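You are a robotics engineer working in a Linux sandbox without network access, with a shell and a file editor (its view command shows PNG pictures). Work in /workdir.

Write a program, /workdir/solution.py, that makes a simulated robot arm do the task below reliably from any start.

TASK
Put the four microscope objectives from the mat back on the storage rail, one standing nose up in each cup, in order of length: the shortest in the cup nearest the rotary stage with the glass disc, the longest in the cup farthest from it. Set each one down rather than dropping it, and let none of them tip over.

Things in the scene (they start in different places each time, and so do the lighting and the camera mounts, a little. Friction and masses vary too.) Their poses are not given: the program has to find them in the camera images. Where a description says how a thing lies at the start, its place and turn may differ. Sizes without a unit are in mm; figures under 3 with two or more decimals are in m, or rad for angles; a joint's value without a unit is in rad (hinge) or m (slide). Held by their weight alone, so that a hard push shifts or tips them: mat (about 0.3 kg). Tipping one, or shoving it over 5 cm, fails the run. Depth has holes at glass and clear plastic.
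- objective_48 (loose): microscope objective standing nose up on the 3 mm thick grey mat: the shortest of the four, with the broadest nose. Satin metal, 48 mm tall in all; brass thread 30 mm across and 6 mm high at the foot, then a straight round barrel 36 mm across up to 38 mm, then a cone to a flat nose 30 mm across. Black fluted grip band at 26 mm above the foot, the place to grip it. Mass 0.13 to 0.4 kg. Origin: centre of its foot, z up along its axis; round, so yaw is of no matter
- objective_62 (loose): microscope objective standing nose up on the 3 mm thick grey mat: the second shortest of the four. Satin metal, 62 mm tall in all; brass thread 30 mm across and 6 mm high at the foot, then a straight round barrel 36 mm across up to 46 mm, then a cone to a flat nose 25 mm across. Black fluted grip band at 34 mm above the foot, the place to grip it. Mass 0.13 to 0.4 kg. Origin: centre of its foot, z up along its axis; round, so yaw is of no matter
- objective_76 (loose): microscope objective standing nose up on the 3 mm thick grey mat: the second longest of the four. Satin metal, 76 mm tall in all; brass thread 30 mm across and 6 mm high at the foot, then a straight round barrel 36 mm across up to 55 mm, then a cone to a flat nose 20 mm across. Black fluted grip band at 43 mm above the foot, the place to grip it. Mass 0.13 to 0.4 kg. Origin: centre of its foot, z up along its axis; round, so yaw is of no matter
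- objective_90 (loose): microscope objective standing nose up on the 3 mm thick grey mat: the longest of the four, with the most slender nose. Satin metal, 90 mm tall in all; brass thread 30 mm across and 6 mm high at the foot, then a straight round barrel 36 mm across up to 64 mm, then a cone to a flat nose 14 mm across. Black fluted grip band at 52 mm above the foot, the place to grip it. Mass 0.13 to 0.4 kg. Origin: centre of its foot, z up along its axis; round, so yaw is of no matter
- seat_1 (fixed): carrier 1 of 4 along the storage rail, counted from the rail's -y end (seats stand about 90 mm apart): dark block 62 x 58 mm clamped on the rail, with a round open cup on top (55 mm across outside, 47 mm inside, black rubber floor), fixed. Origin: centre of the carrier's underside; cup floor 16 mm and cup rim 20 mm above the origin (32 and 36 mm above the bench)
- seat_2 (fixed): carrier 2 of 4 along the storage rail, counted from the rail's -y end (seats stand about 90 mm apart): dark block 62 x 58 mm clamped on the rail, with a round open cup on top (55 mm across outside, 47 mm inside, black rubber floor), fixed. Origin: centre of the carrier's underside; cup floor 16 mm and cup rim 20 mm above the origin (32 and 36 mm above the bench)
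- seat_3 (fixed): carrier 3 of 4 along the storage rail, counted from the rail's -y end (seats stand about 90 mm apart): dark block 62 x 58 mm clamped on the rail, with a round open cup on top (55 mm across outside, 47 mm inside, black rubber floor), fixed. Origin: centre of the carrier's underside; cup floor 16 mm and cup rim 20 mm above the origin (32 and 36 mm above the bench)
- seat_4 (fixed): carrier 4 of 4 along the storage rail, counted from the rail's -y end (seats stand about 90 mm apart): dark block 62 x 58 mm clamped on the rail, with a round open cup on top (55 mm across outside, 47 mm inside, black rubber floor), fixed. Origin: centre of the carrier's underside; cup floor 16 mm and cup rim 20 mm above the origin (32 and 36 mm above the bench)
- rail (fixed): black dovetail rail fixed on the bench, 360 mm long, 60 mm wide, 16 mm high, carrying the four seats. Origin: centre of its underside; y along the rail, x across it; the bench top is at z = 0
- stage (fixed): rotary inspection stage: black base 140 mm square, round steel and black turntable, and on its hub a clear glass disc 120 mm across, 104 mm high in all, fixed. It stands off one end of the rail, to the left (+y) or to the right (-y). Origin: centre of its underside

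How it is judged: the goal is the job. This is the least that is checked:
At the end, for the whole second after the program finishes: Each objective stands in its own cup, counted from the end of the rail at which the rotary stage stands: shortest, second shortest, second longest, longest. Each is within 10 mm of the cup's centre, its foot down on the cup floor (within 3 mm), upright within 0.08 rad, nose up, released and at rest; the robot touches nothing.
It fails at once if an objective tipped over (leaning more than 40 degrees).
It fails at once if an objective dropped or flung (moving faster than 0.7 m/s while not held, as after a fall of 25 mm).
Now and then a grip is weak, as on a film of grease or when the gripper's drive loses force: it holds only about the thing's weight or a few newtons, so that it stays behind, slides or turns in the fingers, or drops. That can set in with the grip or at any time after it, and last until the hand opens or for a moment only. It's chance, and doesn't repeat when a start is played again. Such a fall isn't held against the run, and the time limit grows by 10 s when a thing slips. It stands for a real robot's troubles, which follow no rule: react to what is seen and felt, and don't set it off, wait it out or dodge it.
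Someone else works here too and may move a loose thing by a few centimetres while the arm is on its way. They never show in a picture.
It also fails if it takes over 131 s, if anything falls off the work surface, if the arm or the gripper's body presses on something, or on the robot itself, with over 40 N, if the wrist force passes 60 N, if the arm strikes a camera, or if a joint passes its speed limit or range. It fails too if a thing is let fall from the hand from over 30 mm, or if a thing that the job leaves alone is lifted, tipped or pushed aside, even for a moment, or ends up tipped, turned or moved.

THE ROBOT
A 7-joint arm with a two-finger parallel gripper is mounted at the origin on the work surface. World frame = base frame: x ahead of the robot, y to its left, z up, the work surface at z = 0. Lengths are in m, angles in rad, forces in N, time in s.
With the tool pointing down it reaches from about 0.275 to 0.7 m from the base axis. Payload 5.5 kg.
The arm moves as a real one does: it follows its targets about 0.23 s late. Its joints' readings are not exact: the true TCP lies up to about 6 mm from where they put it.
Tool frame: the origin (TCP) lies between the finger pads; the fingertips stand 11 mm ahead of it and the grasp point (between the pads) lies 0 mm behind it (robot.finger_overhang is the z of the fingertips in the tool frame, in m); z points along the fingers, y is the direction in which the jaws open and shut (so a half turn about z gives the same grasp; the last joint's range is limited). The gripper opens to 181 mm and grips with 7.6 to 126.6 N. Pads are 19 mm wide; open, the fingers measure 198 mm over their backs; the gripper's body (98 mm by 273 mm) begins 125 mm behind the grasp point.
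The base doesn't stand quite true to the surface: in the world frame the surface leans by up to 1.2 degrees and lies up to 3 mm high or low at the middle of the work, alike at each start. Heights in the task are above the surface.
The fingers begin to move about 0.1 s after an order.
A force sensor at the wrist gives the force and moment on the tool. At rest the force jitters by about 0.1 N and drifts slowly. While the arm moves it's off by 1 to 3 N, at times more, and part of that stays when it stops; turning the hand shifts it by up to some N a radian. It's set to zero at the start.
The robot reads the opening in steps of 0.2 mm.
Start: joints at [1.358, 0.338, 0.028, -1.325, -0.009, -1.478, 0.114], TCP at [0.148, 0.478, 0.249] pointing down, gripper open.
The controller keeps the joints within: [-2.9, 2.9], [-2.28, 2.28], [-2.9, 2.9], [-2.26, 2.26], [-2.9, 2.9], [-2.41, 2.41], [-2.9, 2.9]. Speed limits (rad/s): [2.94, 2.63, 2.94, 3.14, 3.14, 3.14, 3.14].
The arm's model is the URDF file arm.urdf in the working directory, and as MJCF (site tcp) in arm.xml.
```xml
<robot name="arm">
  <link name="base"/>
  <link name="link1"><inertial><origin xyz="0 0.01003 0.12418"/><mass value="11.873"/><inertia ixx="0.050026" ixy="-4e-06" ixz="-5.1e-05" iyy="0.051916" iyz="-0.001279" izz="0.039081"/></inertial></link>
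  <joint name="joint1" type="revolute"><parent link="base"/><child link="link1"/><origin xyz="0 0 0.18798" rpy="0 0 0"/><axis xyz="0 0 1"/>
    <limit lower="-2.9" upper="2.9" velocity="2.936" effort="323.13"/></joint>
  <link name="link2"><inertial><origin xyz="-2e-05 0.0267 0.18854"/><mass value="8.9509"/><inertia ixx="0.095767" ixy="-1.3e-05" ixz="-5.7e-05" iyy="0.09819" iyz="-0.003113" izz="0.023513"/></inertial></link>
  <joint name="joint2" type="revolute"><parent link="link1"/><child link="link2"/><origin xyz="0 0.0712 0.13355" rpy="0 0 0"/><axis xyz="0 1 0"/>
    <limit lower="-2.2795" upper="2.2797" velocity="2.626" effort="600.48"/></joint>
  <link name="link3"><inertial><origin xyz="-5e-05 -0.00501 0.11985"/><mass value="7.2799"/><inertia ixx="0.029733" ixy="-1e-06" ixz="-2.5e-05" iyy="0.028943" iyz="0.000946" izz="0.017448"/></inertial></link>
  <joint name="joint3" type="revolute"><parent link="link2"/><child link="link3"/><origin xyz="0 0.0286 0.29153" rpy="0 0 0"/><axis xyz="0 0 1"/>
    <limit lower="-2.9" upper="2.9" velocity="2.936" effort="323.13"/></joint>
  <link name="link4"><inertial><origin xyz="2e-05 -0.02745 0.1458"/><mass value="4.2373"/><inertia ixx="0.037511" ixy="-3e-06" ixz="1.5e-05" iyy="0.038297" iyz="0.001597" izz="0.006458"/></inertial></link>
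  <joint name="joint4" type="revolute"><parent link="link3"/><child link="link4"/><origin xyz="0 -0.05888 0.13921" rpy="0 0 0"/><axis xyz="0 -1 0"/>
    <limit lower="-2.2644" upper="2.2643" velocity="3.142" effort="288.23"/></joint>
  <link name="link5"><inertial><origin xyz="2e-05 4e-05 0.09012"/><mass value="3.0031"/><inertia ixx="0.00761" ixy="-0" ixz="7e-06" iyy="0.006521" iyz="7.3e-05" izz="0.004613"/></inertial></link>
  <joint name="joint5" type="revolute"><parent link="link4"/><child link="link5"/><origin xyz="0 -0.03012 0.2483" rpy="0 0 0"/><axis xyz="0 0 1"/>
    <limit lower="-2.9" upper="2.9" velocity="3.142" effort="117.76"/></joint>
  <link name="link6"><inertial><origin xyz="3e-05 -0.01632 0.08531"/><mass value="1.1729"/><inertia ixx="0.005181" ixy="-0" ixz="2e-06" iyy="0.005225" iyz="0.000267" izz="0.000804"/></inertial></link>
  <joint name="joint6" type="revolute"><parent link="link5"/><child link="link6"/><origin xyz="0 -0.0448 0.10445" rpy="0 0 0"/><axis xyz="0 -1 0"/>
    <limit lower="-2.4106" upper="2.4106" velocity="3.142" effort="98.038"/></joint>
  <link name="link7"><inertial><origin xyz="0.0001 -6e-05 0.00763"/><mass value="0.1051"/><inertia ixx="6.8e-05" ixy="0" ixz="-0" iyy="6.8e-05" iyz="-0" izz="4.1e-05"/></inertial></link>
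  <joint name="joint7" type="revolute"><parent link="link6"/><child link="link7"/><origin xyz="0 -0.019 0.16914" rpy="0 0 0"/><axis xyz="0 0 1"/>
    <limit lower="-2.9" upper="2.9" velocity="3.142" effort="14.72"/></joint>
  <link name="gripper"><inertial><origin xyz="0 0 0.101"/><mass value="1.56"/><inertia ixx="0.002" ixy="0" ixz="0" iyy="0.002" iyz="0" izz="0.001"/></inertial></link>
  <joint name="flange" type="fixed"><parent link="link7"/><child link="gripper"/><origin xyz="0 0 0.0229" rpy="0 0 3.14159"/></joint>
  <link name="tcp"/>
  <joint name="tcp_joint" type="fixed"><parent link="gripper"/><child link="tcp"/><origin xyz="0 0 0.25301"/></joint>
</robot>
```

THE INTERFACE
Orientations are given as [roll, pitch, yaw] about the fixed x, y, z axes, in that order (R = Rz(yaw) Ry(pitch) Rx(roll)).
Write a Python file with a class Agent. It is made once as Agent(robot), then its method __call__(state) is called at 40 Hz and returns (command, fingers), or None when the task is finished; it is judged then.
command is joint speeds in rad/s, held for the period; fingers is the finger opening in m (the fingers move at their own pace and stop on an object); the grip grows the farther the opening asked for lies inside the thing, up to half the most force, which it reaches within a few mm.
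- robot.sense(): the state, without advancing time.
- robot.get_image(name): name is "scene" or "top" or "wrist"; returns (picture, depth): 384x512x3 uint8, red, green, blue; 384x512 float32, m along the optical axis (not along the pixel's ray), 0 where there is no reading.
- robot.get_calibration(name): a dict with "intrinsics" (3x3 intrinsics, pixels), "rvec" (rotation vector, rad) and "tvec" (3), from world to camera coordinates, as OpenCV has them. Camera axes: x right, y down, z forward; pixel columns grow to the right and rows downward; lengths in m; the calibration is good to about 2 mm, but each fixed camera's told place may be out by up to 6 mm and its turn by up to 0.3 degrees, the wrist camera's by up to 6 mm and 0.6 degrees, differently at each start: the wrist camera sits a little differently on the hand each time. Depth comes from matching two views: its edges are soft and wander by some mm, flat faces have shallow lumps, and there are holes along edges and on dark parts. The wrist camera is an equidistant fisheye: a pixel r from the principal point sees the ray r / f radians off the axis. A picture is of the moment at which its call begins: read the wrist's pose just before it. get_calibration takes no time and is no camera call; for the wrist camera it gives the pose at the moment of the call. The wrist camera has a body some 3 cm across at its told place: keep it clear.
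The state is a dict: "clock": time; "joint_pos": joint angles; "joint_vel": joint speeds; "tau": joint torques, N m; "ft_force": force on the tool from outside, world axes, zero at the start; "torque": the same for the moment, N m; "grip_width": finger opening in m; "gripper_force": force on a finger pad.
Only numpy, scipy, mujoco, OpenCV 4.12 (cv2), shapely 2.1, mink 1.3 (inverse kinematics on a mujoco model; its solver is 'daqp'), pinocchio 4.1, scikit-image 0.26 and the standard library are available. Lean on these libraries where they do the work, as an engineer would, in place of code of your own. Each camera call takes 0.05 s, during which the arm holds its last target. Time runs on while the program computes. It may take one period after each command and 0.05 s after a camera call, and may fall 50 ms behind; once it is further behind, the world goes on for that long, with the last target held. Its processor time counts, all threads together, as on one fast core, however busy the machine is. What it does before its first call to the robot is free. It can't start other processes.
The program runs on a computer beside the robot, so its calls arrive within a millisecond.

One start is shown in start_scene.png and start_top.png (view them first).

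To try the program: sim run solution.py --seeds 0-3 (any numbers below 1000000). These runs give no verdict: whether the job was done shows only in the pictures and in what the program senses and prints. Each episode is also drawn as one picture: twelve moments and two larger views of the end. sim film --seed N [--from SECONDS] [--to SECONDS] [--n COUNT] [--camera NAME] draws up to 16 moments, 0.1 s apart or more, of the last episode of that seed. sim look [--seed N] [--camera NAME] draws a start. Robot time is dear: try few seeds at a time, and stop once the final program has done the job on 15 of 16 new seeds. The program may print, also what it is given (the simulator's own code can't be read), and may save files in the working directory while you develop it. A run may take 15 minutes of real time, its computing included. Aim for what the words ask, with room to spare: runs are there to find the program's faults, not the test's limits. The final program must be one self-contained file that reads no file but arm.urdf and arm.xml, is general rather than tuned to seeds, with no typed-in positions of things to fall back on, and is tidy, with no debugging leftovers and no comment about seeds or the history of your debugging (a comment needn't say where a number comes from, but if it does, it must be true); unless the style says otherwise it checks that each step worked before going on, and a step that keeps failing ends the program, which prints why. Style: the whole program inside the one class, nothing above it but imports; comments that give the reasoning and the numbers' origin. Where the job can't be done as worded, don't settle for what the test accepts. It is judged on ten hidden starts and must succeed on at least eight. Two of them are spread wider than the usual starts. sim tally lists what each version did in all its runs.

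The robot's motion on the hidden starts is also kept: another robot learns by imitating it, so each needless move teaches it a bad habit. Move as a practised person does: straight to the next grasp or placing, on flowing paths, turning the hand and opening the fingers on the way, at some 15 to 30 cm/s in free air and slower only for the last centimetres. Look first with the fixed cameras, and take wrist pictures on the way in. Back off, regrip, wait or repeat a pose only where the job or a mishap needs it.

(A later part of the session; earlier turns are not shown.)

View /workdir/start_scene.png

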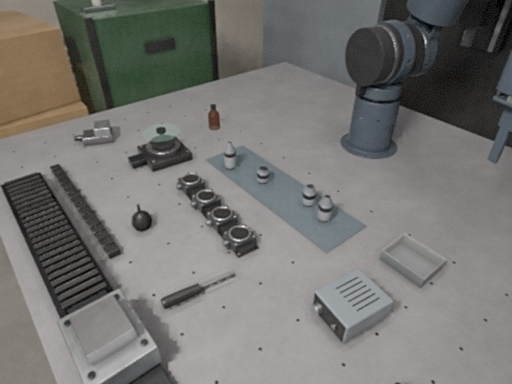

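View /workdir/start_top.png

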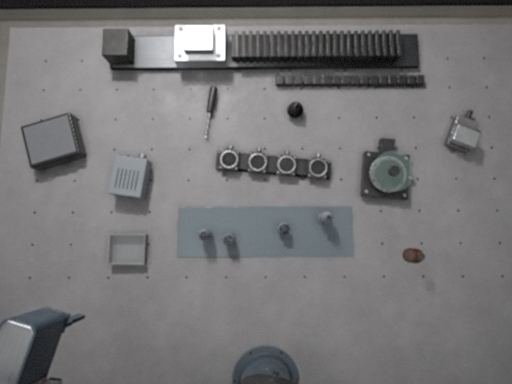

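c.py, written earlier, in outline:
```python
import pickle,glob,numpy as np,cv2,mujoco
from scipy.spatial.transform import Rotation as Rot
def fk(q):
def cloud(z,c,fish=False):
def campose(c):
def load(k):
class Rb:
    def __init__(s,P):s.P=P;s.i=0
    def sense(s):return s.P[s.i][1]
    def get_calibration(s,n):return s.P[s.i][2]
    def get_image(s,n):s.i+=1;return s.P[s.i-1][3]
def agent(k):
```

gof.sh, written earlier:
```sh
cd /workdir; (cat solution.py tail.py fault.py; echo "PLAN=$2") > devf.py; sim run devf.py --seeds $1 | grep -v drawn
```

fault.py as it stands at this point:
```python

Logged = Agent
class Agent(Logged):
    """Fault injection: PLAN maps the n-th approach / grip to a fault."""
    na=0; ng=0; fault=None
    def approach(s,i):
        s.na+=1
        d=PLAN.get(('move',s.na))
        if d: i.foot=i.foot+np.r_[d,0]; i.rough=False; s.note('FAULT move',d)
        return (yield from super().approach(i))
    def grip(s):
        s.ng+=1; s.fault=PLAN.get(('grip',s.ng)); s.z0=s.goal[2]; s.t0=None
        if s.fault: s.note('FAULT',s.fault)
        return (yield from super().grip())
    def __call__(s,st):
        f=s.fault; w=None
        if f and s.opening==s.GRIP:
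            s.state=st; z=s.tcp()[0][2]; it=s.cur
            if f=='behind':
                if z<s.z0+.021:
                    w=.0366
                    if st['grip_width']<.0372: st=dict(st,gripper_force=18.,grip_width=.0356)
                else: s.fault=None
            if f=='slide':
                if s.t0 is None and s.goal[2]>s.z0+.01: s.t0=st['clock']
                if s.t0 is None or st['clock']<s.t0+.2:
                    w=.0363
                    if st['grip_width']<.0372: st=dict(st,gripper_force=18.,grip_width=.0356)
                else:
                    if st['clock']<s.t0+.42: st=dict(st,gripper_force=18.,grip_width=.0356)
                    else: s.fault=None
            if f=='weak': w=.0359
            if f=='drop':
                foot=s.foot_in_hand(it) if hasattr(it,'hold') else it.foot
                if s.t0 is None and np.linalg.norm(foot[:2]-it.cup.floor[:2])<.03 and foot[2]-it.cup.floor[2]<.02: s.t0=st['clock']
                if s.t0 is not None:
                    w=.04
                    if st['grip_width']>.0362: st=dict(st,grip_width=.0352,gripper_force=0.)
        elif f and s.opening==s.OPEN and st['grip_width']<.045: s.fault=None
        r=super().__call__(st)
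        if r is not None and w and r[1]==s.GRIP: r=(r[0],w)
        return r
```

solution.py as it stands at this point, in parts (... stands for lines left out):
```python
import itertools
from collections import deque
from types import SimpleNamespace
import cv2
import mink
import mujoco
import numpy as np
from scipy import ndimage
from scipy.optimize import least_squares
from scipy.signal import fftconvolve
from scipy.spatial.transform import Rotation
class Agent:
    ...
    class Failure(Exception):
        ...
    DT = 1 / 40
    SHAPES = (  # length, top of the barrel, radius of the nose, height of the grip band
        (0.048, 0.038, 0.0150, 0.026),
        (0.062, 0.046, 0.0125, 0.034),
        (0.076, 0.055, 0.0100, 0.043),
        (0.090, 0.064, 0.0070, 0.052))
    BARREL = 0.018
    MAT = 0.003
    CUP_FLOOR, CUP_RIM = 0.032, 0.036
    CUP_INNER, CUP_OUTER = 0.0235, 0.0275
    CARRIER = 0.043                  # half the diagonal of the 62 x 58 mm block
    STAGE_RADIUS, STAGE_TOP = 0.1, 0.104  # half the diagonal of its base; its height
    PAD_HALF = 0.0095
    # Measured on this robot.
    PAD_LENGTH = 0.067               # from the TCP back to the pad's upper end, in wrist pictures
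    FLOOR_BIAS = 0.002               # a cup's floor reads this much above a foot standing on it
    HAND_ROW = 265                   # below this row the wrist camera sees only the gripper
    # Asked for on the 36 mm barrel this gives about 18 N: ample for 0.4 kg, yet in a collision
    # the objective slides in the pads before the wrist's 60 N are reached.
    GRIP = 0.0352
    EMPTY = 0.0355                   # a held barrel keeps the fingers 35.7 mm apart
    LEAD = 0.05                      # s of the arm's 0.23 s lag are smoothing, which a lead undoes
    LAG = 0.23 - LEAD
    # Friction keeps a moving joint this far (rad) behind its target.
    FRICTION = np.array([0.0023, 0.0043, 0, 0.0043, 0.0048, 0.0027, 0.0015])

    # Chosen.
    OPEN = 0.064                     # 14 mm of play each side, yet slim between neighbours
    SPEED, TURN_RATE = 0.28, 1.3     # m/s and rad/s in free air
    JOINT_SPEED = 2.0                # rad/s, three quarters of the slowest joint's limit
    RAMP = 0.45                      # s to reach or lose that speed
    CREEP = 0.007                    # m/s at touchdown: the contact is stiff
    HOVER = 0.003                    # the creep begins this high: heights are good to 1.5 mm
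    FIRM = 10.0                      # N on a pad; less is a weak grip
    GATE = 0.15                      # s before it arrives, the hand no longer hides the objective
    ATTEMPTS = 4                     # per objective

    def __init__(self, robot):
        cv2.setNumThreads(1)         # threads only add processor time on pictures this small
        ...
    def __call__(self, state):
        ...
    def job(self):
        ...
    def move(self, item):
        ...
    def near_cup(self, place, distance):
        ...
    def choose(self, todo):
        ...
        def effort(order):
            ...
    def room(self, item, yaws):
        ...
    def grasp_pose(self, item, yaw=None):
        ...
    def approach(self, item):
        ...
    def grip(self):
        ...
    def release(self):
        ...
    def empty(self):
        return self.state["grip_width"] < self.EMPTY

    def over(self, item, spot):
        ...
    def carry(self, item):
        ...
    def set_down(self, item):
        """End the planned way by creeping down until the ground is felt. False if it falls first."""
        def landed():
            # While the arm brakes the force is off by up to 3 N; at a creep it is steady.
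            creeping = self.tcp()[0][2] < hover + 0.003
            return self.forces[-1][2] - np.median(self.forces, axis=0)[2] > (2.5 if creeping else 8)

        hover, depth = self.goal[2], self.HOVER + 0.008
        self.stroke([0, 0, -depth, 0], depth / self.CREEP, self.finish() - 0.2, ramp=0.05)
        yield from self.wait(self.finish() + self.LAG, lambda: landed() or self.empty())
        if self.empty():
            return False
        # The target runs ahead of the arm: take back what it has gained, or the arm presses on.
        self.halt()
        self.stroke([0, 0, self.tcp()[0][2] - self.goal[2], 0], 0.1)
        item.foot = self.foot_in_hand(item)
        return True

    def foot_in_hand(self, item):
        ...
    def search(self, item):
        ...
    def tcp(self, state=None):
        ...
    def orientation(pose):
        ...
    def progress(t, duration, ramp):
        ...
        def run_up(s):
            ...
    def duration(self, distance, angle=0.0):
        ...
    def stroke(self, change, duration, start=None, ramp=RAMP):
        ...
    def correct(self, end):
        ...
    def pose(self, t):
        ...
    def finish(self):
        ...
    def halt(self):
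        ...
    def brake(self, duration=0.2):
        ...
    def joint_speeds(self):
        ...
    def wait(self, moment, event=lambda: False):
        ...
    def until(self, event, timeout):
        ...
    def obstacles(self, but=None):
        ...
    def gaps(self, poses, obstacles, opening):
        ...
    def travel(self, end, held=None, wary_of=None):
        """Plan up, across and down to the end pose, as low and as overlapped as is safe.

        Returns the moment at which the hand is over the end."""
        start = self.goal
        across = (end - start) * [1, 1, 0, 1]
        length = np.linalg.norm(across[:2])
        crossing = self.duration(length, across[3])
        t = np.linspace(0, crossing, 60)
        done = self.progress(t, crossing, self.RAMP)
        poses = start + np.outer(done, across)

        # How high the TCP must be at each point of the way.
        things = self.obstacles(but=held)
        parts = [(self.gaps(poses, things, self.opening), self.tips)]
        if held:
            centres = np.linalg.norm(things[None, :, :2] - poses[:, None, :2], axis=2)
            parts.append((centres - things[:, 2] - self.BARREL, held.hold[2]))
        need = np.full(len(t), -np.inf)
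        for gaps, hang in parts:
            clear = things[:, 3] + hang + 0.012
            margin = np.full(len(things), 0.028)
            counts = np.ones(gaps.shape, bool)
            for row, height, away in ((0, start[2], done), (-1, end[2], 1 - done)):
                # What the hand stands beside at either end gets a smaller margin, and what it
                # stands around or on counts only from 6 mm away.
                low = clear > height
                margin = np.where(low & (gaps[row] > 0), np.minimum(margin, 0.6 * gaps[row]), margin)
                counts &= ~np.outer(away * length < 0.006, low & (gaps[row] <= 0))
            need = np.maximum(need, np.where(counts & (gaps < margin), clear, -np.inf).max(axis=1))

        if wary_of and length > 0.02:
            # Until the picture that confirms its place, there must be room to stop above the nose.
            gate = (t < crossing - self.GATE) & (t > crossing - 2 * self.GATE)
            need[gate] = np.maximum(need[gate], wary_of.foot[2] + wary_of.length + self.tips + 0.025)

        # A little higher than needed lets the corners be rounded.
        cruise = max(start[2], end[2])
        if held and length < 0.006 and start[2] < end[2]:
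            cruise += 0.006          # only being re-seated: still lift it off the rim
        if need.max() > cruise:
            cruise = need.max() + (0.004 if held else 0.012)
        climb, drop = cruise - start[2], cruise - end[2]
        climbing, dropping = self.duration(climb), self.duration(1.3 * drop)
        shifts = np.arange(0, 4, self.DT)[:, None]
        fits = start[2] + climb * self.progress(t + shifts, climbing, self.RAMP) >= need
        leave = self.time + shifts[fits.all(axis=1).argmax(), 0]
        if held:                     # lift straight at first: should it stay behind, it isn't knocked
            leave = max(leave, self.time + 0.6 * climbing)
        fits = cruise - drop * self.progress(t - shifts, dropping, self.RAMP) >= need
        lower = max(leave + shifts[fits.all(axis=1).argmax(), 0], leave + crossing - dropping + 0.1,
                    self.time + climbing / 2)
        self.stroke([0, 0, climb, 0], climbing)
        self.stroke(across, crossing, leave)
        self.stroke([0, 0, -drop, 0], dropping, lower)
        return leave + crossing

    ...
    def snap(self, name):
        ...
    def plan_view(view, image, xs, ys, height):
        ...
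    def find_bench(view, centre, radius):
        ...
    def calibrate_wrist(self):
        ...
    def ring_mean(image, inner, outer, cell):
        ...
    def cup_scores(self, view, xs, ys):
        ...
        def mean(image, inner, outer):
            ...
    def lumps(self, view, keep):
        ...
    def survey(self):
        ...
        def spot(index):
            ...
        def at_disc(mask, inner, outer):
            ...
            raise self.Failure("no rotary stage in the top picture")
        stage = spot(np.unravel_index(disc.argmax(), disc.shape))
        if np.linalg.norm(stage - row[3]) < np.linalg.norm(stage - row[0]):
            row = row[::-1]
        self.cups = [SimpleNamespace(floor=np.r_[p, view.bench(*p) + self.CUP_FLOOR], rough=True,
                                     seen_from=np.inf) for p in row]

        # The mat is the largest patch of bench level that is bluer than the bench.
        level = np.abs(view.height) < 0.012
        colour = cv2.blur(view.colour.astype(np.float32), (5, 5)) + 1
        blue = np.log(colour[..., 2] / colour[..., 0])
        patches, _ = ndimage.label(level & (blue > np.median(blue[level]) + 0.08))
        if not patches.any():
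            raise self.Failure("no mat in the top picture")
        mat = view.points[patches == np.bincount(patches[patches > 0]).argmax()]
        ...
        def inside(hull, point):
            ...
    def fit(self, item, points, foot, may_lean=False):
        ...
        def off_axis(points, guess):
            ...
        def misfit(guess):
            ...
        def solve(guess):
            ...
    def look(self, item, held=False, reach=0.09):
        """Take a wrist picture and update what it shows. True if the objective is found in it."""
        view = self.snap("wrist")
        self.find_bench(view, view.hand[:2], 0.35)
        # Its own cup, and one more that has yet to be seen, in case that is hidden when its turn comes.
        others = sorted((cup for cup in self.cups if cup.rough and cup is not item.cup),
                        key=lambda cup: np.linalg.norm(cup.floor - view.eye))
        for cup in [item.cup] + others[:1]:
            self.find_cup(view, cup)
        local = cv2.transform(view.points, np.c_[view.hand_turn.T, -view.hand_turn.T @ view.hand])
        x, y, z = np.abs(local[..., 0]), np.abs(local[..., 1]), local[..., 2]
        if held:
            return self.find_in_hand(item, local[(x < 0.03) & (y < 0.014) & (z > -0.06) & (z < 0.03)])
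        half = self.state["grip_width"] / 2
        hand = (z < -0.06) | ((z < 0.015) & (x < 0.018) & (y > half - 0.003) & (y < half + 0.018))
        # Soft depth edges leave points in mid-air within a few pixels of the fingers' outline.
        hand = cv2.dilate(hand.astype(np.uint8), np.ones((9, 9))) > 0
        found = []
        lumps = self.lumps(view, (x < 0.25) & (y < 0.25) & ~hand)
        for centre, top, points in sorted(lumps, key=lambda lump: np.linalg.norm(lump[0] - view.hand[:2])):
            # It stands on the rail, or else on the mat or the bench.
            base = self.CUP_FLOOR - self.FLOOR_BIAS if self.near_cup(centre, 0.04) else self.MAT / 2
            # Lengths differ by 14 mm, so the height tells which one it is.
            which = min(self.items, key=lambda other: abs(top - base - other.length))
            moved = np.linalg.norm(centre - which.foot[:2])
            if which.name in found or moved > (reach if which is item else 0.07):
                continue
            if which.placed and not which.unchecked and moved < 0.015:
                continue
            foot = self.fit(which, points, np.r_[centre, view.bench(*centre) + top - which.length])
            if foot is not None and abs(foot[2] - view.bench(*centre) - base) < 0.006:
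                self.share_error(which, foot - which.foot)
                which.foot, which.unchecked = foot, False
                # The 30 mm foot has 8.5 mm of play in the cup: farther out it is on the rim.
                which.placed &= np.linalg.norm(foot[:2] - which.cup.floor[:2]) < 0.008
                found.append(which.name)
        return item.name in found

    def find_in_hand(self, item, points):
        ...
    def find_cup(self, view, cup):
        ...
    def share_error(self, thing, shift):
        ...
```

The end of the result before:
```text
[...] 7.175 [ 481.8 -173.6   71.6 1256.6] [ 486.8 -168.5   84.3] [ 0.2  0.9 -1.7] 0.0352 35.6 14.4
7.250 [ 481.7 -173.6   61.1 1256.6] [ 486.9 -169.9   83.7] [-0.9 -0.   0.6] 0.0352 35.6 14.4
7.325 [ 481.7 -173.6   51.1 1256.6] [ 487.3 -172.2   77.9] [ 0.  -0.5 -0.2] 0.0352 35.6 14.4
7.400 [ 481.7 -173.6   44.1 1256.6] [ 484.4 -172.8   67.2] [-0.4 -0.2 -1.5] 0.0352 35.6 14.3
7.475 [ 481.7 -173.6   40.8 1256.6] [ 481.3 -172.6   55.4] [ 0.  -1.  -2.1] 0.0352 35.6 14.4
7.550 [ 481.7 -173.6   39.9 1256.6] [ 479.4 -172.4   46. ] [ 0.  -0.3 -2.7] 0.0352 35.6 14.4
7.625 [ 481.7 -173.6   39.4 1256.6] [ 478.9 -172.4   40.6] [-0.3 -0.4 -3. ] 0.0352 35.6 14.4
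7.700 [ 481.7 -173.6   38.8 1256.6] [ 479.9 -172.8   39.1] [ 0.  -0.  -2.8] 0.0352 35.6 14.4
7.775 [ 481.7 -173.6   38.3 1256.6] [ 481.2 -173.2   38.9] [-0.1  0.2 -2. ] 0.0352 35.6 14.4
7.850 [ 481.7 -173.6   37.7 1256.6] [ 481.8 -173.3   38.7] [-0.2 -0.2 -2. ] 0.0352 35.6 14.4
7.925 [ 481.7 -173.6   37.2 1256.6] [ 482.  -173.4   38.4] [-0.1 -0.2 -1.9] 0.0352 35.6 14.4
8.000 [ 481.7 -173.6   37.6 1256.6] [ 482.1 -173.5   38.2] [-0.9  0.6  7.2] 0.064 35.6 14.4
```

```bash
cd /workdir; python - <<'E'
s=open('solution.py').read()
def rep(a,b):
    global s
    assert s.count(a)==1,(a,s.count(a)); s=s.replace(a,b)
def between(a,b,new):
    global s
    i=s.index(a); j=s.index(b,i) if b else len(s); s=s[:i]+new+s[j:]
rep("    EMPTY = 0.0355                   # a held barrel keeps the fingers 35.7 mm apart\n","")
rep("""        return self.state["grip_width"] < self.EMPTY
""","""        \"\"\"Shut, with nothing pressing back. A weak or a shallow grip shows only one of the two.\"\"\"
        return self.state["grip_width"] < self.GRIP + 0.0004 and self.state["gripper_force"] < 0.5
""")
rep("HOVER = 0.003 ","HOVER = 0.004 ")
rep("CREEP = 0.007 ","CREEP = 0.008 ")
rep("self.HOVER + 0.008","self.HOVER + 0.007")
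rep("+ 0.08))","+ 0.06))")
rep("        # The mat is the largest patch of bench level that is bluer than the bench.\n","        # The mat is the largest flat patch bluer than the bench (by 10 % or more, in top pictures).\n")
rep("""            if which.name in found or moved > (reach if which is item else 0.07):
                continue
            if which.placed and not which.unchecked and moved < 0.015:
                continue
""","""            mistaken = [other for other in self.items if which.rough and other.rough and other is not which
                        and np.linalg.norm(centre - other.foot[:2]) < 0.025]
            if which.name in found or (moved > (reach if which is item else 0.07) and not mistaken):
                continue
            if which.placed and not which.unchecked and moved < 0.015:
                continue             # a far view would only blur what is known
""")
rep("""                self.share_error(which, foot - which.foot)
""","""                if mistaken:         # the top camera, with its coarse depth, had the two mixed up
                    which.foot, mistaken[0].foot = mistaken[0].foot, which.foot
                self.share_error(which, foot - which.foot)
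""")
between("        # A little higher than needed","        self.stroke([0, 0, climb, 0], climbing)",'''        # A little higher than needed lets the corners be rounded. A hand that starts higher
        # than that comes down on a straight slope.
        cruise = max(end[2], need.max() + (0.004 if held else 0.012))
        if start[2] >= need.max() and (held or length < 0.1):
            cruise = max(start[2], end[2])
        if held and length < 0.006 and start[2] < end[2]:
            cruise += 0.006          # only being set down anew in its cup: lift it off the rim
        climb, drop = cruise - start[2], cruise - end[2]
        climbing = self.duration(climb) if climb >= 0 else max(self.duration(climb), crossing - 0.2)
        dropping = self.duration(1.3 * drop)

        # Cross as early as the climb allows, and start down as early as the crossing allows.
        shifts = np.arange(0, 5, self.DT)[:, None]
        clears = start[2] + climb * self.progress(t + shifts, climbing, self.RAMP) >= need
        leave = self.time + shifts[clears.all(axis=1).argmax(), 0]
        if held:                     # lift straight at first: should it stay behind, it isn't knocked
            leave = max(leave, self.time + 0.6 * climbing)
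        clears = cruise - drop * self.progress(t - shifts, dropping, self.RAMP) >= need
        lower = max(leave + shifts[clears.all(axis=1).argmax(), 0], leave + crossing - dropping + 0.1,
                    self.time + climbing / 2)
''')
rep("SPEED, TURN_RATE = 0.28, 1.3","SPEED, TURN_RATE = 0.27, 1.3")
open('solution.py','w').write(s)
s=open('fault.py').read()
rep("    def approach(s,i):","""    def survey(s):
        super().survey()
        if PLAN.get('swap'): a,b=s.items[2:]; a.foot,b.foot=b.foot,a.foot
    def approach(s,i):""")
open('fault.py','w').write(s)
E
cat > d6.py <<'E'
from c import *
import re
k=sorted(glob.glob('logs/*3025.pkl'))[0][5:-4];a,r,P,L=agent(k);f0=a.find_in_hand
for line in open('logs/'+k+'.txt'):
    if 'PICK' in line: it=[i for i in a.items if i.name in line][0]
    m=re.search(r'pic (\d+).*hold',line)
    if m and int(m[1]) in (14,20,33,39):
        r.i=int(m[1]);a.state=P[r.i][1]
        def f(item,pts):
            for ang in (0,.1,.2,-.2,.35):
                R=Rot.from_euler('y',ang).as_matrix();item.hold=np.array([0,0,item.band]);ok=f0(item,pts@R.T);print(item.name,ang,ok,item.hold,R@[0,0,item.band])
        a.find_in_hand=f;a.look(it,True)
E
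python d6.py; mv logs/* old; sh gof.sh 0-1 "{'swap':1,('grip',1):'slide',('grip',3):'slide',('grip',5):'slide',('grip',7):'slide'}"; cat solution.py
```

```text
objective_90 0 True [-0.      0.      0.0524] [0.    0.    0.052]
objective_90 0.1 True [-0.0002  0.      0.0531] [0.0052 0.     0.0517]
objective_90 0.2 True [0.009  0.     0.0532] [0.0103 0.     0.051 ]
objective_90 -0.2 True [-0.0101  0.      0.053 ] [-0.0103  0.      0.051 ]
objective_90 0.35 True [0.0171 0.     0.0552] [0.0178 0.     0.0488]
objective_48 0 True [-0.001   0.      0.0277] [0.    0.    0.026]
objective_48 0.1 True [-0.001   0.      0.0278] [0.0026 0.     0.0259]
objective_48 0.2 True [-0.001   0.      0.0278] [0.0052 0.     0.0255]
objective_48 -0.2 True [-0.0066  0.      0.0275] [-0.0052  0.      0.0255]
objective_48 0.35 True [0.0066 0.     0.0281] [0.0089 0.     0.0244]
objective_62 0 True [0.0002 0.     0.0338] [0.    0.    0.034]
objective_62 0.1 True [0.     0.     0.0338] [0.0034 0.     0.0338]
objective_62 0.2 True [0.005 0.    0.034] [0.0068 0.     0.0333]
objective_62 -0.2 True [-0.007   0.      0.0342] [-0.0068  0.      0.0333]
objective_62 0.35 True [0.0105 0.     0.0349] [0.0117 0.     0.0319]
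objective_76 0 True [-0.0003  0.      0.045 ] [0.    0.    0.043]
objective_76 0.1 True [-0.0004  0.      0.0452] [0.0043 0.     0.0428]
objective_76 0.2 True [0.0071 0.     0.0455] [0.0085 0.     0.0421]
objective_76 -0.2 True [-0.0094  0.      0.0453] [-0.0085  0.      0.0421]
objective_76 0.35 True [0.0142 0.     0.0464] [0.0147 0.     0.0404]
seed 0: ran (36.83 s)
  peaks (forces smoothed over 0.04 s; joint_speed as a share of its limit): {'wrist_N': 29.33, 'joint_speed': 0.49}
  printed:
    LOG 1799225123_13294
    objective_76 is slipping: putting it back to grip it anew
    objective_48 is slipping: putting it back to grip it anew
    objective_76 is slipping: putting it back to grip it anew
    objective_62 is slipping: putting it back to grip it anew
    All four objectives stand in their cups
    final [[1.5, 0.3, 0.3], [0.1, -0.2, -0.1], [1.5, -0.1, 0.1], [0.4, 0.3, -0.1]] [2, 2, 3, 1]
seed 1: ran (36.98 s)
  peaks (forces smoothed over 0.04 s; joint_speed as a share of its limit): {'wrist_N': 28.86, 'joint_speed': 0.39}
  printed:
    LOG 1799225124_13295
    objective_76 is slipping: putting it back to grip it anew
    objective_48 is slipping: putting it back to grip it anew
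    objective_90 is slipping: putting it back to grip it anew
    objective_62 is slipping: putting it back to grip it anew
    All four objectives stand in their cups
    final [[2.4, 1.1, 0.8], [2.6, 0.0, 0.8], [0.8, 0.1, 0.7], [0.6, 0.1, 0.1]] [2, 2, 2, 2]
2 run
import itertools
from collections import deque
from types import SimpleNamespace

import cv2
import mink
import mujoco
import numpy as np
from scipy import ndimage
from scipy.optimize import least_squares
from scipy.signal import fftconvolve
from scipy.spatial.transform import Rotation


class Agent:
    """Puts four microscope objectives into the cups of a rail, in order of length.

    The top camera gives the layout. The wrist camera, calibrated against the fingers, refines
    it on the way in, so errors of the joints and of the camera mounts cancel where it matters.
    The job is a generator that yields once per control period. The hand's pose
    (x, y, z, yaw) is a sum of overlapping smooth strokes: lifting, crossing and lowering flow
    into each other, and a correction is just one more stroke.
    """

    class Failure(Exception):
        """The job can't go on; the text says why."""

    # From the task description (m, s).
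    DT = 1 / 40
    SHAPES = (  # length, top of the barrel, radius of the nose, height of the grip band
        (0.048, 0.038, 0.0150, 0.026),
        (0.062, 0.046, 0.0125, 0.034),
        (0.076, 0.055, 0.0100, 0.043),
        (0.090, 0.064, 0.0070, 0.052))
    BARREL = 0.018
    MAT = 0.003
    CUP_FLOOR, CUP_RIM = 0.032, 0.036
    CUP_INNER, CUP_OUTER = 0.0235, 0.0275
    CARRIER = 0.043                  # half the diagonal of the 62 x 58 mm block
    STAGE_RADIUS, STAGE_TOP = 0.1, 0.104  # half the diagonal of its base; its height
    PAD_HALF = 0.0095

    # Measured on this robot.
    PAD_LENGTH = 0.067               # from the TCP back to the pad's upper end, in wrist pictures
    FLOOR_BIAS = 0.002               # a cup's floor reads this much above a foot standing on it
    HAND_ROW = 265                   # below this row the wrist camera sees only the gripper
    # Asked for on the 36 mm barrel this gives about 18 N: ample for 0.4 kg, yet in a collision
    # the objective slides in the pads before the wrist's 60 N are reached.
    GRIP = 0.0352
    LEAD = 0.05                      # s of the arm's 0.23 s lag are smoothing, which a lead undoes
    LAG = 0.23 - LEAD
    # Friction keeps a moving joint this far (rad) behind its target.
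    FRICTION = np.array([0.0023, 0.0043, 0, 0.0043, 0.0048, 0.0027, 0.0015])

    # Chosen.
    OPEN = 0.064                     # 14 mm of play each side, yet slim between neighbours
    SPEED, TURN_RATE = 0.27, 1.3     # m/s and rad/s in free air
    JOINT_SPEED = 2.0                # rad/s, three quarters of the slowest joint's limit
    RAMP = 0.45                      # s to reach or lose that speed
    CREEP = 0.008                    # m/s at touchdown: the contact is stiff
    HOVER = 0.004                    # the creep begins this high: heights are good to 1.5 mm
    FIRM = 10.0                      # N on a pad; less is a weak grip
    GATE = 0.15                      # s before it arrives, the hand no longer hides the objective
    ATTEMPTS = 4                     # per objective

    def __init__(self, robot):
        cv2.setNumThreads(1)         # threads only add processor time on pictures this small
        model = mujoco.MjModel.from_xml_path("arm.xml")
        model.jnt_range[3, 1] = -0.15    # never straighten the elbow: at full stretch the hand tilts
        self.measured = mink.Configuration(model)
        self.target = mink.Configuration(model)
        self.reach = mink.FrameTask("tcp", "site", position_cost=1.0, orientation_cost=0.3)
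        # Joint 3 is spare. Held still, it keeps the elbow up, and the arm rests when the hand does.
        self.posture = mink.PostureTask(model, cost=[0, 0, 1, 0, 0, 0, 0])
        self.limits = [mink.ConfigurationLimit(model, min_distance_from_limits=0.05),
                       mink.VelocityLimit(model, {f"joint{i}": self.JOINT_SPEED for i in range(1, 8)})]
        self.robot = robot
        self.tips = robot.finger_overhang
        self.rays = {}
        self.eye_error = np.zeros(3)
        self.forces = deque(maxlen=12)
        self.strokes = []
        self.ahead = np.zeros(7)
        self.time = 0.0              # advances with commands only, as the arm's target does
        self.opening = self.OPEN
        self.script = self.job()

    def __call__(self, state):
        self.state = state
        self.forces.append(state["ft_force"])
        try:
            next(self.script)
        except StopIteration:
            return None
        except self.Failure as why:
            print(f"Stopped: {why}")
            return None
        self.time += self.DT
        return self.joint_speeds(), self.opening

    # ------------------------------------------------------------------ the job

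    def job(self):
        self.target.update(self.state["joint_pos"])
        self.posture.set_target(self.state["joint_pos"])
        place, turn = self.tcp()
        self.goal = np.r_[place, np.arctan2(turn[1, 0], turn[0, 0])]
        self.calibrate_wrist()
        self.survey()
        while True:
            todo = [item for item in self.items if not item.placed]
            unchecked = [item for item in self.items if item.unchecked]
            if todo:
                yield from self.move(self.choose(todo))
            elif unchecked:
                yield from self.search(unchecked[0])
            else:
                break
        print("All four objectives stand in their cups")

    def move(self, item):
        """One try at taking an objective to its cup."""
        item.attempts += 1
        if item.attempts > self.ATTEMPTS:
            raise self.Failure(f"{item.name} is not in its cup after {self.ATTEMPTS} tries")
        if not (yield from self.approach(item)):
            print(f"{item.name} is not where it was")
            yield from self.search(item)
        elif not (yield from self.grip()):
            print(f"No firm grip on {item.name}")
            yield from self.release()
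        elif (yield from self.carry(item)):
            item.unchecked = True    # until a picture shows it standing on its own
            yield from self.release()
        else:
            print(f"{item.name} slipped from the fingers")
            below = self.tcp()[0][:2]
            item.foot = np.r_[below, item.cup.floor[2] if self.near_cup(below, 0.08) else item.foot[2]]
            yield from self.search(item)

    def near_cup(self, place, distance):
        return any(np.linalg.norm(place - cup.floor[:2]) < distance for cup in self.cups)

    def choose(self, todo):
        """The first objective of the order with the least travel, climbing counted heavily."""
        def effort(order):
            feet = {item.name: item.foot for item in self.items}
            here, total = self.goal[:2], 0.0
            for item in order:
                start, end = feet.pop(item.name), item.cup.floor
                line = np.linspace(start[:2], end[:2], 20)
                tops = [feet[o.name][2] + o.length - end[2] for o in self.items if o is not item
                        and np.linalg.norm(line - feet[o.name][:2], axis=1).min() < 0.07]
                total += np.linalg.norm(start[:2] - here) + 6 * max(tops, default=0.0)
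                feet[item.name], here = end, end[:2]
            return total
        return min(itertools.permutations(todo), key=effort)[0]

    def room(self, item, yaws):
        """Per yaw, the gap that the open fingers leave to other things when on the grip band."""
        poses = np.c_[np.tile(item.foot, (len(yaws), 1)), yaws]
        others = self.obstacles(but=item)
        others = others[others[:, 3] > item.foot[2] + item.band - self.tips - 0.005]
        return self.gaps(poses, others, self.OPEN).min(axis=1, initial=1.0)

    def grasp_pose(self, item, yaw=None):
        """The TCP on the grip band, turned (unless told how) to keep clear of the neighbours."""
        if yaw is None:
            # Within about a quarter turn of straight ahead the camera is on the rail's side.
            yaws = np.radians(np.arange(-100, 101, 2))
            way = item.cup.floor - item.foot
            off_course = np.abs(yaws - np.arctan2(way[1], way[0])) * (np.linalg.norm(way[:2]) > 0.06)
            # Room comes first, then a view of the cup while carrying, then the least turning.
            cost = (8 * np.maximum(1 - self.room(item, yaws) / 0.025, 0) ** 2
                    + 1.5 * np.maximum(off_course - 0.9, 0) + np.abs(yaws - self.goal[3]))
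            yaw = yaws[cost.argmin()]
        return np.r_[item.foot + [0, 0, item.band], yaw]

    def approach(self, item):
        """Bring the open fingers down round the objective. False if it isn't seen on the way in."""
        for retry in range(self.ATTEMPTS):
            aim = self.grasp_pose(item)
            room = self.room(item, aim[3:])[0]
            arrival = self.travel(aim, wary_of=None if retry else item)
            # One picture while the fingertips can still stop above the nose and one as they pass
            # it, as someone may move it at any time. An earlier one shows the objective just set
            # down, or on the first way in the error of the top camera.
            gate = arrival - self.GATE
            early = self.time + 0.55 if any(other.unchecked for other in self.items) else gate - 0.45
            for moment in [early] * int(self.time < early < gate - 0.2) + [gate, self.finish() - 0.2]:
                yield from self.wait(moment)
                if not self.look(item) and moment >= gate:
                    return False
                # What the fingers' play covers is corrected on the way; more needs a new plan.
                fresh = self.grasp_pose(item, aim[3])
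                if (np.linalg.norm(fresh[:2] - aim[:2]) > (0.012 if moment >= gate else 0.02)
                        or self.room(item, aim[3:])[0] < min(0.006, room - 0.004)):
                    break
                aim = fresh
                self.correct(aim)
            else:
                return True
            self.brake()
        return False

    def grip(self):
        # The fingers take 0.3 s to reach the barrel, by when the arm has come to rest.
        yield from self.wait(self.finish() - 0.05)
        yield from self.until(lambda: np.linalg.norm(self.tcp()[0] - self.goal[:3]) < 0.004, 0.5)
        self.opening = self.GRIP
        firm = yield from self.until(lambda: self.state["gripper_force"] > self.FIRM, 0.8)
        return firm and self.state["grip_width"] < 2 * self.BARREL + 0.003

    def release(self):
        # The fingers are off the barrel in 0.13 s, before the arm answers the next order.
        self.opening = self.OPEN
        yield from self.wait(self.time + 0.1)

    def empty(self):
        """Shut, with nothing pressing back. A weak or a shallow grip shows only one of the two."""
        return self.state["grip_width"] < self.GRIP + 0.0004 and self.state["gripper_force"] < 0.5

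    def over(self, item, spot):
        """The pose that holds the objective's foot just above a spot."""
        foot = self.orientation(self.goal) @ item.hold
        return np.r_[spot - foot + [0, 0, self.HOVER], self.goal[3]]

    def carry(self, item):
        """Take the gripped objective to its cup and set it down. False if it falls from the hand."""
        item.hold = np.array([0, 0, item.band])      # its foot in the tool frame
        arrival = self.travel(self.over(item, item.cup.floor), held=item)
        # Pictures once it is lifted, while the cup is in full view, and as the foot enters it.
        lifted = self.time + 0.5
        for moment in [lifted] * int(lifted < arrival - 0.5) + [arrival - 0.3, arrival]:
            if (yield from self.wait(moment, self.empty)):
                return False
            self.look(item, held=True)
            slid = np.linalg.norm(item.hold - [0, 0, item.band]) > 0.006
            if moment == lifted and (slid or self.state["gripper_force"] < self.FIRM):
                print(f"{item.name} is slipping: putting it back to grip it anew")
                self.brake()
                self.travel(self.over(item, item.foot), held=item)
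                return (yield from self.set_down(item))
            self.correct(self.over(item, item.cup.floor))
        if not (yield from self.set_down(item)):
            return False
        # The rim is 4 mm above the floor. A foot that seems to be on it may only have slid.
        if abs(item.foot[2] - item.cup.floor[2]) > 0.0025:
            self.look(item, held=True)
            item.foot = self.foot_in_hand(item)
< truncated lines 292-548 >
...].T
            y = side * y
            middle = (z > -0.05) & (z < -0.01)
            if middle.sum() < 50:
                raise self.Failure("the wrist camera doesn't see the fingers")
            # The pad's face gives y, the finger's flank gives x, and the pad's upper end gives z.
            face = np.median(y[middle & (np.abs(y - np.percentile(y[middle], 25)) < 0.001)])
            flank = x[middle & (y > face + 0.002) & (y < face + 0.007)]
            flank = np.median(flank[flank > np.percentile(flank, 75) - 0.0015])
            upper = np.percentile(z[(np.abs(y - face) < 0.0015) & (np.abs(x - flank + 0.008) < 0.007)], 2)
            errors.append([flank - self.PAD_HALF, side * (face - half), upper + self.PAD_LENGTH])
        self.eye_error = np.mean(errors, axis=0)

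    @staticmethod
    def ring_mean(image, inner, outer, cell):
        """The mean over a ring about each point of a grid with the given cell size."""
        n = int(outer / cell) + 1
        radius = np.hypot(*np.mgrid[-n:n + 1, -n:n + 1]) * cell
        kernel = np.clip(np.minimum(radius - inner if inner else np.inf, outer - radius) / cell + 0.5, 0, 1)
        return fftconvolve(image, kernel / kernel.sum(), mode="same")

    def cup_scores(self, view, xs, ys):
        """How much each point of a grid looks like a cup in full view: a bright rim round a black
        floor, all at the right height."""
        def mean(image, inner, outer):
            laid = self.plan_view(view, image, xs, ys, lambda x, y: view.bench(x, y) + self.CUP_RIM)
            return self.ring_mean(laid, inner, outer, xs[1] - xs[0])

        grey = cv2.cvtColor(view.colour, cv2.COLOR_RGB2GRAY)
        bright, dark = mean(grey, self.CUP_INNER, self.CUP_OUTER), mean(grey, 0, self.CUP_INNER - 0.002)
        # Dark parts have holes in the depth, so only a reading that is off counts against a cup.
        level = mean(~(np.abs(view.height - self.CUP_FLOOR) > 0.012), 0, self.CUP_OUTER)
        return (bright - dark) / (bright + dark + 1), level > 0.92

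    def lumps(self, view, keep):
        """Free-standing things no wider than an objective: (centre, height, points) of each."""
        keep = keep & (view.height > 0.026) & (view.height < 0.135)
        points, heights = view.points[keep], view.height[keep]
        for cup in self.cups:
            carrier = ((np.linalg.norm(points[:, :2] - cup.floor[:2], axis=1) < 0.06)
                       & (heights < self.CUP_RIM + 0.012))
            points, heights = points[~carrier], heights[~carrier]
        if not len(points):
            return []
        # Seen from above, noses are peaks; two can't be nearer than a barrel's width.
        cell = 0.004
        corner = points[:, :2].min(axis=0)
        cells = ((points[:, :2] - corner) / cell).astype(int)
        grid = np.zeros(cells.max(axis=0) + 1, np.float32)
        np.maximum.at(grid, tuple(cells.T), heights)
        grid = cv2.GaussianBlur(grid, (0, 0), 1.5, borderType=cv2.BORDER_CONSTANT)
        found = []
        for peak in np.argwhere((grid == ndimage.maximum_filter(grid, 11)) & (grid > 0.02)):
            distance = np.linalg.norm(points[:, :2] - (corner + (peak + 0.5) * cell), axis=1)
            top = np.percentile(heights[distance < 0.012], 96) if (distance < 0.012).any() else 0
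            body = distance < self.BARREL + 0.007
            upper = body & (heights > top - 0.02)
            if top > 0.038 and upper.sum() >= 15:
                found.append((points[upper, :2].mean(axis=0), top, points[body]))
        return found

    def survey(self):
        """Find the cups, the stage, the objectives and the clutter with the top camera."""
        view = self.snap("top")
        self.find_bench(view, [0.5, 0], 0.5)
        cell = 0.003                 # about one pixel
        xs, ys = np.arange(0.2, 0.9, cell), np.arange(-0.7, 0.7, cell)

        def spot(index):
            return np.array([xs[index[0]], ys[index[1]]])

        scores = np.multiply(*self.cup_scores(view, xs, ys))
        peaks = np.argwhere((scores == ndimage.maximum_filter(scores, 15)) & (scores > 0.08))
        peaks = sorted(peaks, key=lambda p: -scores[tuple(p)])[:7]
        for four in itertools.combinations(peaks, 4):
            row = np.array(sorted(map(spot, four), key=lambda p: p[1]))
            # Seats stand about 90 mm apart on a straight rail.
            if np.linalg.norm(row - np.linspace(row[0], row[3], 4), axis=1).max() < 0.025 \
                    and 0.21 < np.linalg.norm(row[3] - row[0]) < 0.32:
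                break
        else:
            raise self.Failure("no row of four cups in the top picture")

        # The stage's glass disc is a round hole in the depth, 120 mm across, about a high hub.
        def at_disc(mask, inner, outer):
            laid = self.plan_view(view, mask, xs, ys, lambda x, y: view.bench(x, y) + 0.1)
            return self.ring_mean(laid, inner, outer, cell)

        disc = at_disc(np.isnan(view.height), 0.025, 0.055) * at_disc(view.height > 0.07, 0, 0.012)
        if disc.max() < 0.4:
            raise self.Failure("no rotary stage in the top picture")
        stage = spot(np.unravel_index(disc.argmax(), disc.shape))
        if np.linalg.norm(stage - row[3]) < np.linalg.norm(stage - row[0]):
            row = row[::-1]
        self.cups = [SimpleNamespace(floor=np.r_[p, view.bench(*p) + self.CUP_FLOOR], rough=True,
                                     seen_from=np.inf) for p in row]

        # The mat is the largest flat patch bluer than the bench (by 10 % or more, in top pictures).
        level = np.abs(view.height) < 0.012
        colour = cv2.blur(view.colour.astype(np.float32), (5, 5)) + 1
        blue = np.log(colour[..., 2] / colour[..., 0])
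        patches, _ = ndimage.label(level & (blue > np.median(blue[level]) + 0.06))
        if not patches.any():
            raise self.Failure("no mat in the top picture")
        mat = view.points[patches == np.bincount(patches[patches > 0]).argmax()]
        outline = cv2.convexHull(np.ascontiguousarray(mat[:, :2]))

        def inside(hull, point):
            return cv2.pointPolygonTest(hull, tuple(map(float, point)), True)

        area = cv2.convexHull(np.r_[outline[:, 0], row].astype(np.float32))
        (x0, y0), (x1, y1) = area[:, 0].min(axis=0) - 0.1, area[:, 0].max(axis=0) + 0.1
        x, y = view.points[..., 0], view.points[..., 1]
        around = (x > x0) & (x < x1) & (y > y0) & (y < y1)
        lumps = sorted(self.lumps(view, around), key=lambda lump: -inside(outline, lump[0]))[:4]
        if len(lumps) < 4 or inside(outline, lumps[3][0]) < -0.03:
            raise self.Failure("fewer than four objectives on the mat in the top picture")
        lumps.sort(key=lambda lump: lump[1])
        self.items = [
            SimpleNamespace(name=f"objective_{1000 * length:.0f}", length=length, shoulder=shoulder,
                            nose=nose, band=band, cup=cup, attempts=0,
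                            placed=False, unchecked=False, rough=True,
                            foot=np.r_[centre, view.bench(*centre) + self.MAT])
            for (length, shoulder, nose, band), cup, (centre, _, _) in zip(self.SHAPES, self.cups, lumps)]

        # Whatever else stands near the work is kept clear of, as posts on a 15 mm grid.
        rest = view.points[around & (view.height > 0.02) & (view.height < 0.15)]
        for centre, radius in [(p, 0.06) for p in row] + [(lump[0], 0.035) for lump in lumps]:
            rest = rest[np.linalg.norm(rest[:, :2] - centre, axis=1) > radius]
        posts, which, counts = np.unique(np.round(rest[:, :2] / 0.015), axis=0,
                                         return_inverse=True, return_counts=True)
        tops = np.zeros(len(posts))
        np.maximum.at(tops, which.ravel(), rest[:, 2])
        self.clutter = np.r_[np.c_[posts * 0.015, np.full(len(posts), 0.011), tops][counts > 4],
                             [[*stage, self.STAGE_RADIUS, view.bench(*stage) + self.STAGE_TOP]]]

    def fit(self, item, points, foot, may_lean=False):
        """Fit the objective's shape to points. Returns its foot, or None if they don't match.

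        Between the pads it may lean, along x only."""
        taper = np.arctan2(self.BARREL - item.nose, item.length - item.shoulder)

        def off_axis(points, guess):
            lean = np.outer(points[:, 2] - guess[2] - item.shoulder, [guess[3] if len(guess) > 3 else 0, 0])
            return np.linalg.norm(points[:, :2] - guess[:2] - lean, axis=1)

        def misfit(guess):
            out, above = off_axis(side, guess) - self.BARREL, side[:, 2] - guess[2] - item.shoulder
            return np.maximum(out, out * np.cos(taper) + above * np.sin(taper))

        def solve(guess):
            return least_squares(misfit, guess, loss="cauchy", f_scale=0.001, xtol=1e-4, max_nfev=15,
                                 x_scale=[0.001, 0.001, 0.001, 0.05][:len(guess)])

        # The barrel and the cone give the axis; the nose, with a groove round its lens, is left out.
        side = points[(points[:, 2] < foot[2] + item.length - 0.007)
                      & (off_axis(points, foot) > item.nose - 0.001)]
        if len(side) < 40:
            return None
        side = side[::len(side) // 300 + 1].astype(float)
        result, lean = solve(foot), 0.0
        if may_lean:
            leaning = solve(np.r_[result.x, 0])
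            if abs(leaning.x[3]) > 0.11:             # upright ones have read up to 0.085
                result, lean = leaning, leaning.x[3]
        # The flat lens gives the height: the cone, as the depth shows it, lies some 3 mm low.
        lens = points[off_axis(points, result.x) < 0.55 * item.nose, 2]
        if len(lens) < 5 or np.mean(np.abs(result.fun) < 0.002) < 0.6:
            return None
        return np.r_[result.x[:2] - [lean * item.shoulder, 0], np.percentile(lens, 70) - item.length]

    def look(self, item, held=False, reach=0.09):
        """Take a wrist picture and update what it shows. True if the objective is found in it."""
        view = self.snap("wrist")
        self.find_bench(view, view.hand[:2], 0.35)
        # Its own cup, and one more that has yet to be seen, in case that is hidden when its turn comes.
        others = sorted((cup for cup in self.cups if cup.rough and cup is not item.cup),
                        key=lambda cup: np.linalg.norm(cup.floor - view.eye))
        for cup in [item.cup] + others[:1]:
            self.find_cup(view, cup)
        local = cv2.transform(view.points, np.c_[view.hand_turn.T, -view.hand_turn.T @ view.hand])
        x, y, z = np.abs(local[..., 0]), np.abs(local[..., 1]), local[..., 2]
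        if held:
            return self.find_in_hand(item, local[(x < 0.03) & (y < 0.014) & (z > -0.06) & (z < 0.03)])
        half = self.state["grip_width"] / 2
        hand = (z < -0.06) | ((z < 0.015) & (x < 0.018) & (y > half - 0.003) & (y < half + 0.018))
        # Soft depth edges leave points in mid-air within a few pixels of the fingers' outline.
        hand = cv2.dilate(hand.astype(np.uint8), np.ones((9, 9))) > 0
        found = []
        lumps = self.lumps(view, (x < 0.25) & (y < 0.25) & ~hand)
        for centre, top, points in sorted(lumps, key=lambda lump: np.linalg.norm(lump[0] - view.hand[:2])):
            # It stands on the rail, or else on the mat or the bench.
            base = self.CUP_FLOOR - self.FLOOR_BIAS if self.near_cup(centre, 0.04) else self.MAT / 2
            # Lengths differ by 14 mm, so the height tells which one it is.
            which = min(self.items, key=lambda other: abs(top - base - other.length))
            moved = np.linalg.norm(centre - which.foot[:2])
            mistaken = [other for other in self.items if which.rough and other.rough and other is not which
                        and np.linalg.norm(centre - other.foot[:2]) < 0.025]
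            if which.name in found or (moved > (reach if which is item else 0.07) and not mistaken):
                continue
            if which.placed and not which.unchecked and moved < 0.015:
                continue             # a far view would only blur what is known
            foot = self.fit(which, points, np.r_[centre, view.bench(*centre) + top - which.length])
            if foot is not None and abs(foot[2] - view.bench(*centre) - base) < 0.006:
                if mistaken:         # the top camera, with its coarse depth, had the two mixed up
                    which.foot, mistaken[0].foot = mistaken[0].foot, which.foot
                self.share_error(which, foot - which.foot)
                which.foot, which.unchecked = foot, False
                # The 30 mm foot has 8.5 mm of play in the cup: farther out it is on the rim.
                which.placed &= np.linalg.norm(foot[:2] - which.cup.floor[:2]) < 0.008
                found.append(which.name)
        return item.name in found

    def find_in_hand(self, item, points):
        """Update where the foot of the held objective is, in case it has slid or turned."""
        if len(points) < 100:
            return False
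        points = points * [1, -1, -1]
        nose = np.percentile(points[:, 2], 97)
        foot = self.fit(item, points, np.array([0, 0, nose - item.length]), may_lean=True)
        if foot is not None:
            item.hold = foot * [1, 0, -1]
        return foot is not None

    def find_cup(self, view, cup):
        """Update a cup's place if it is in full view, and nearer than when last measured."""
        distance = np.linalg.norm(cup.floor[:2] - view.hand[:2])
        if distance > min(cup.seen_from, 0.35):
            return
        # Out to 27 mm from where it is expected, twice what the cameras and joints can be out.
        offsets = np.arange(-0.055, 0.0551, 0.001)
        xs, ys = cup.floor[0] + offsets, cup.floor[1] + offsets
        scores, in_view = self.cup_scores(view, xs, ys)
        scores[np.hypot(*np.meshgrid(offsets, offsets)) > 0.027] = 0
        i, j = np.unravel_index(scores.argmax(), scores.shape)
        floor = view.points[(np.hypot(view.points[..., 0] - xs[i], view.points[..., 1] - ys[j]) < 0.018)
                            & (np.abs(view.height - self.CUP_FLOOR) < 0.008), 2]
        if scores[i, j] > 0.25 and in_view[i, j] and len(floor) > 30:
            place = np.array([xs[i], ys[j], np.median(floor) - self.FLOOR_BIAS])
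            self.share_error(cup, place - cup.floor)
            cup.floor, cup.seen_from = place, distance

    def share_error(self, thing, shift):
        """Pass a thing's first correction on to those that only the top camera has seen so far.

        Over 20 mm is more than the cameras and joints account for: that thing was moved."""
        first, thing.rough = thing.rough, False
        if first and np.linalg.norm(shift) < 0.02:
            for item in self.items:
                item.foot = item.foot + shift * item.rough
            for cup in self.cups:
                cup.floor = cup.floor + shift * cup.rough
```

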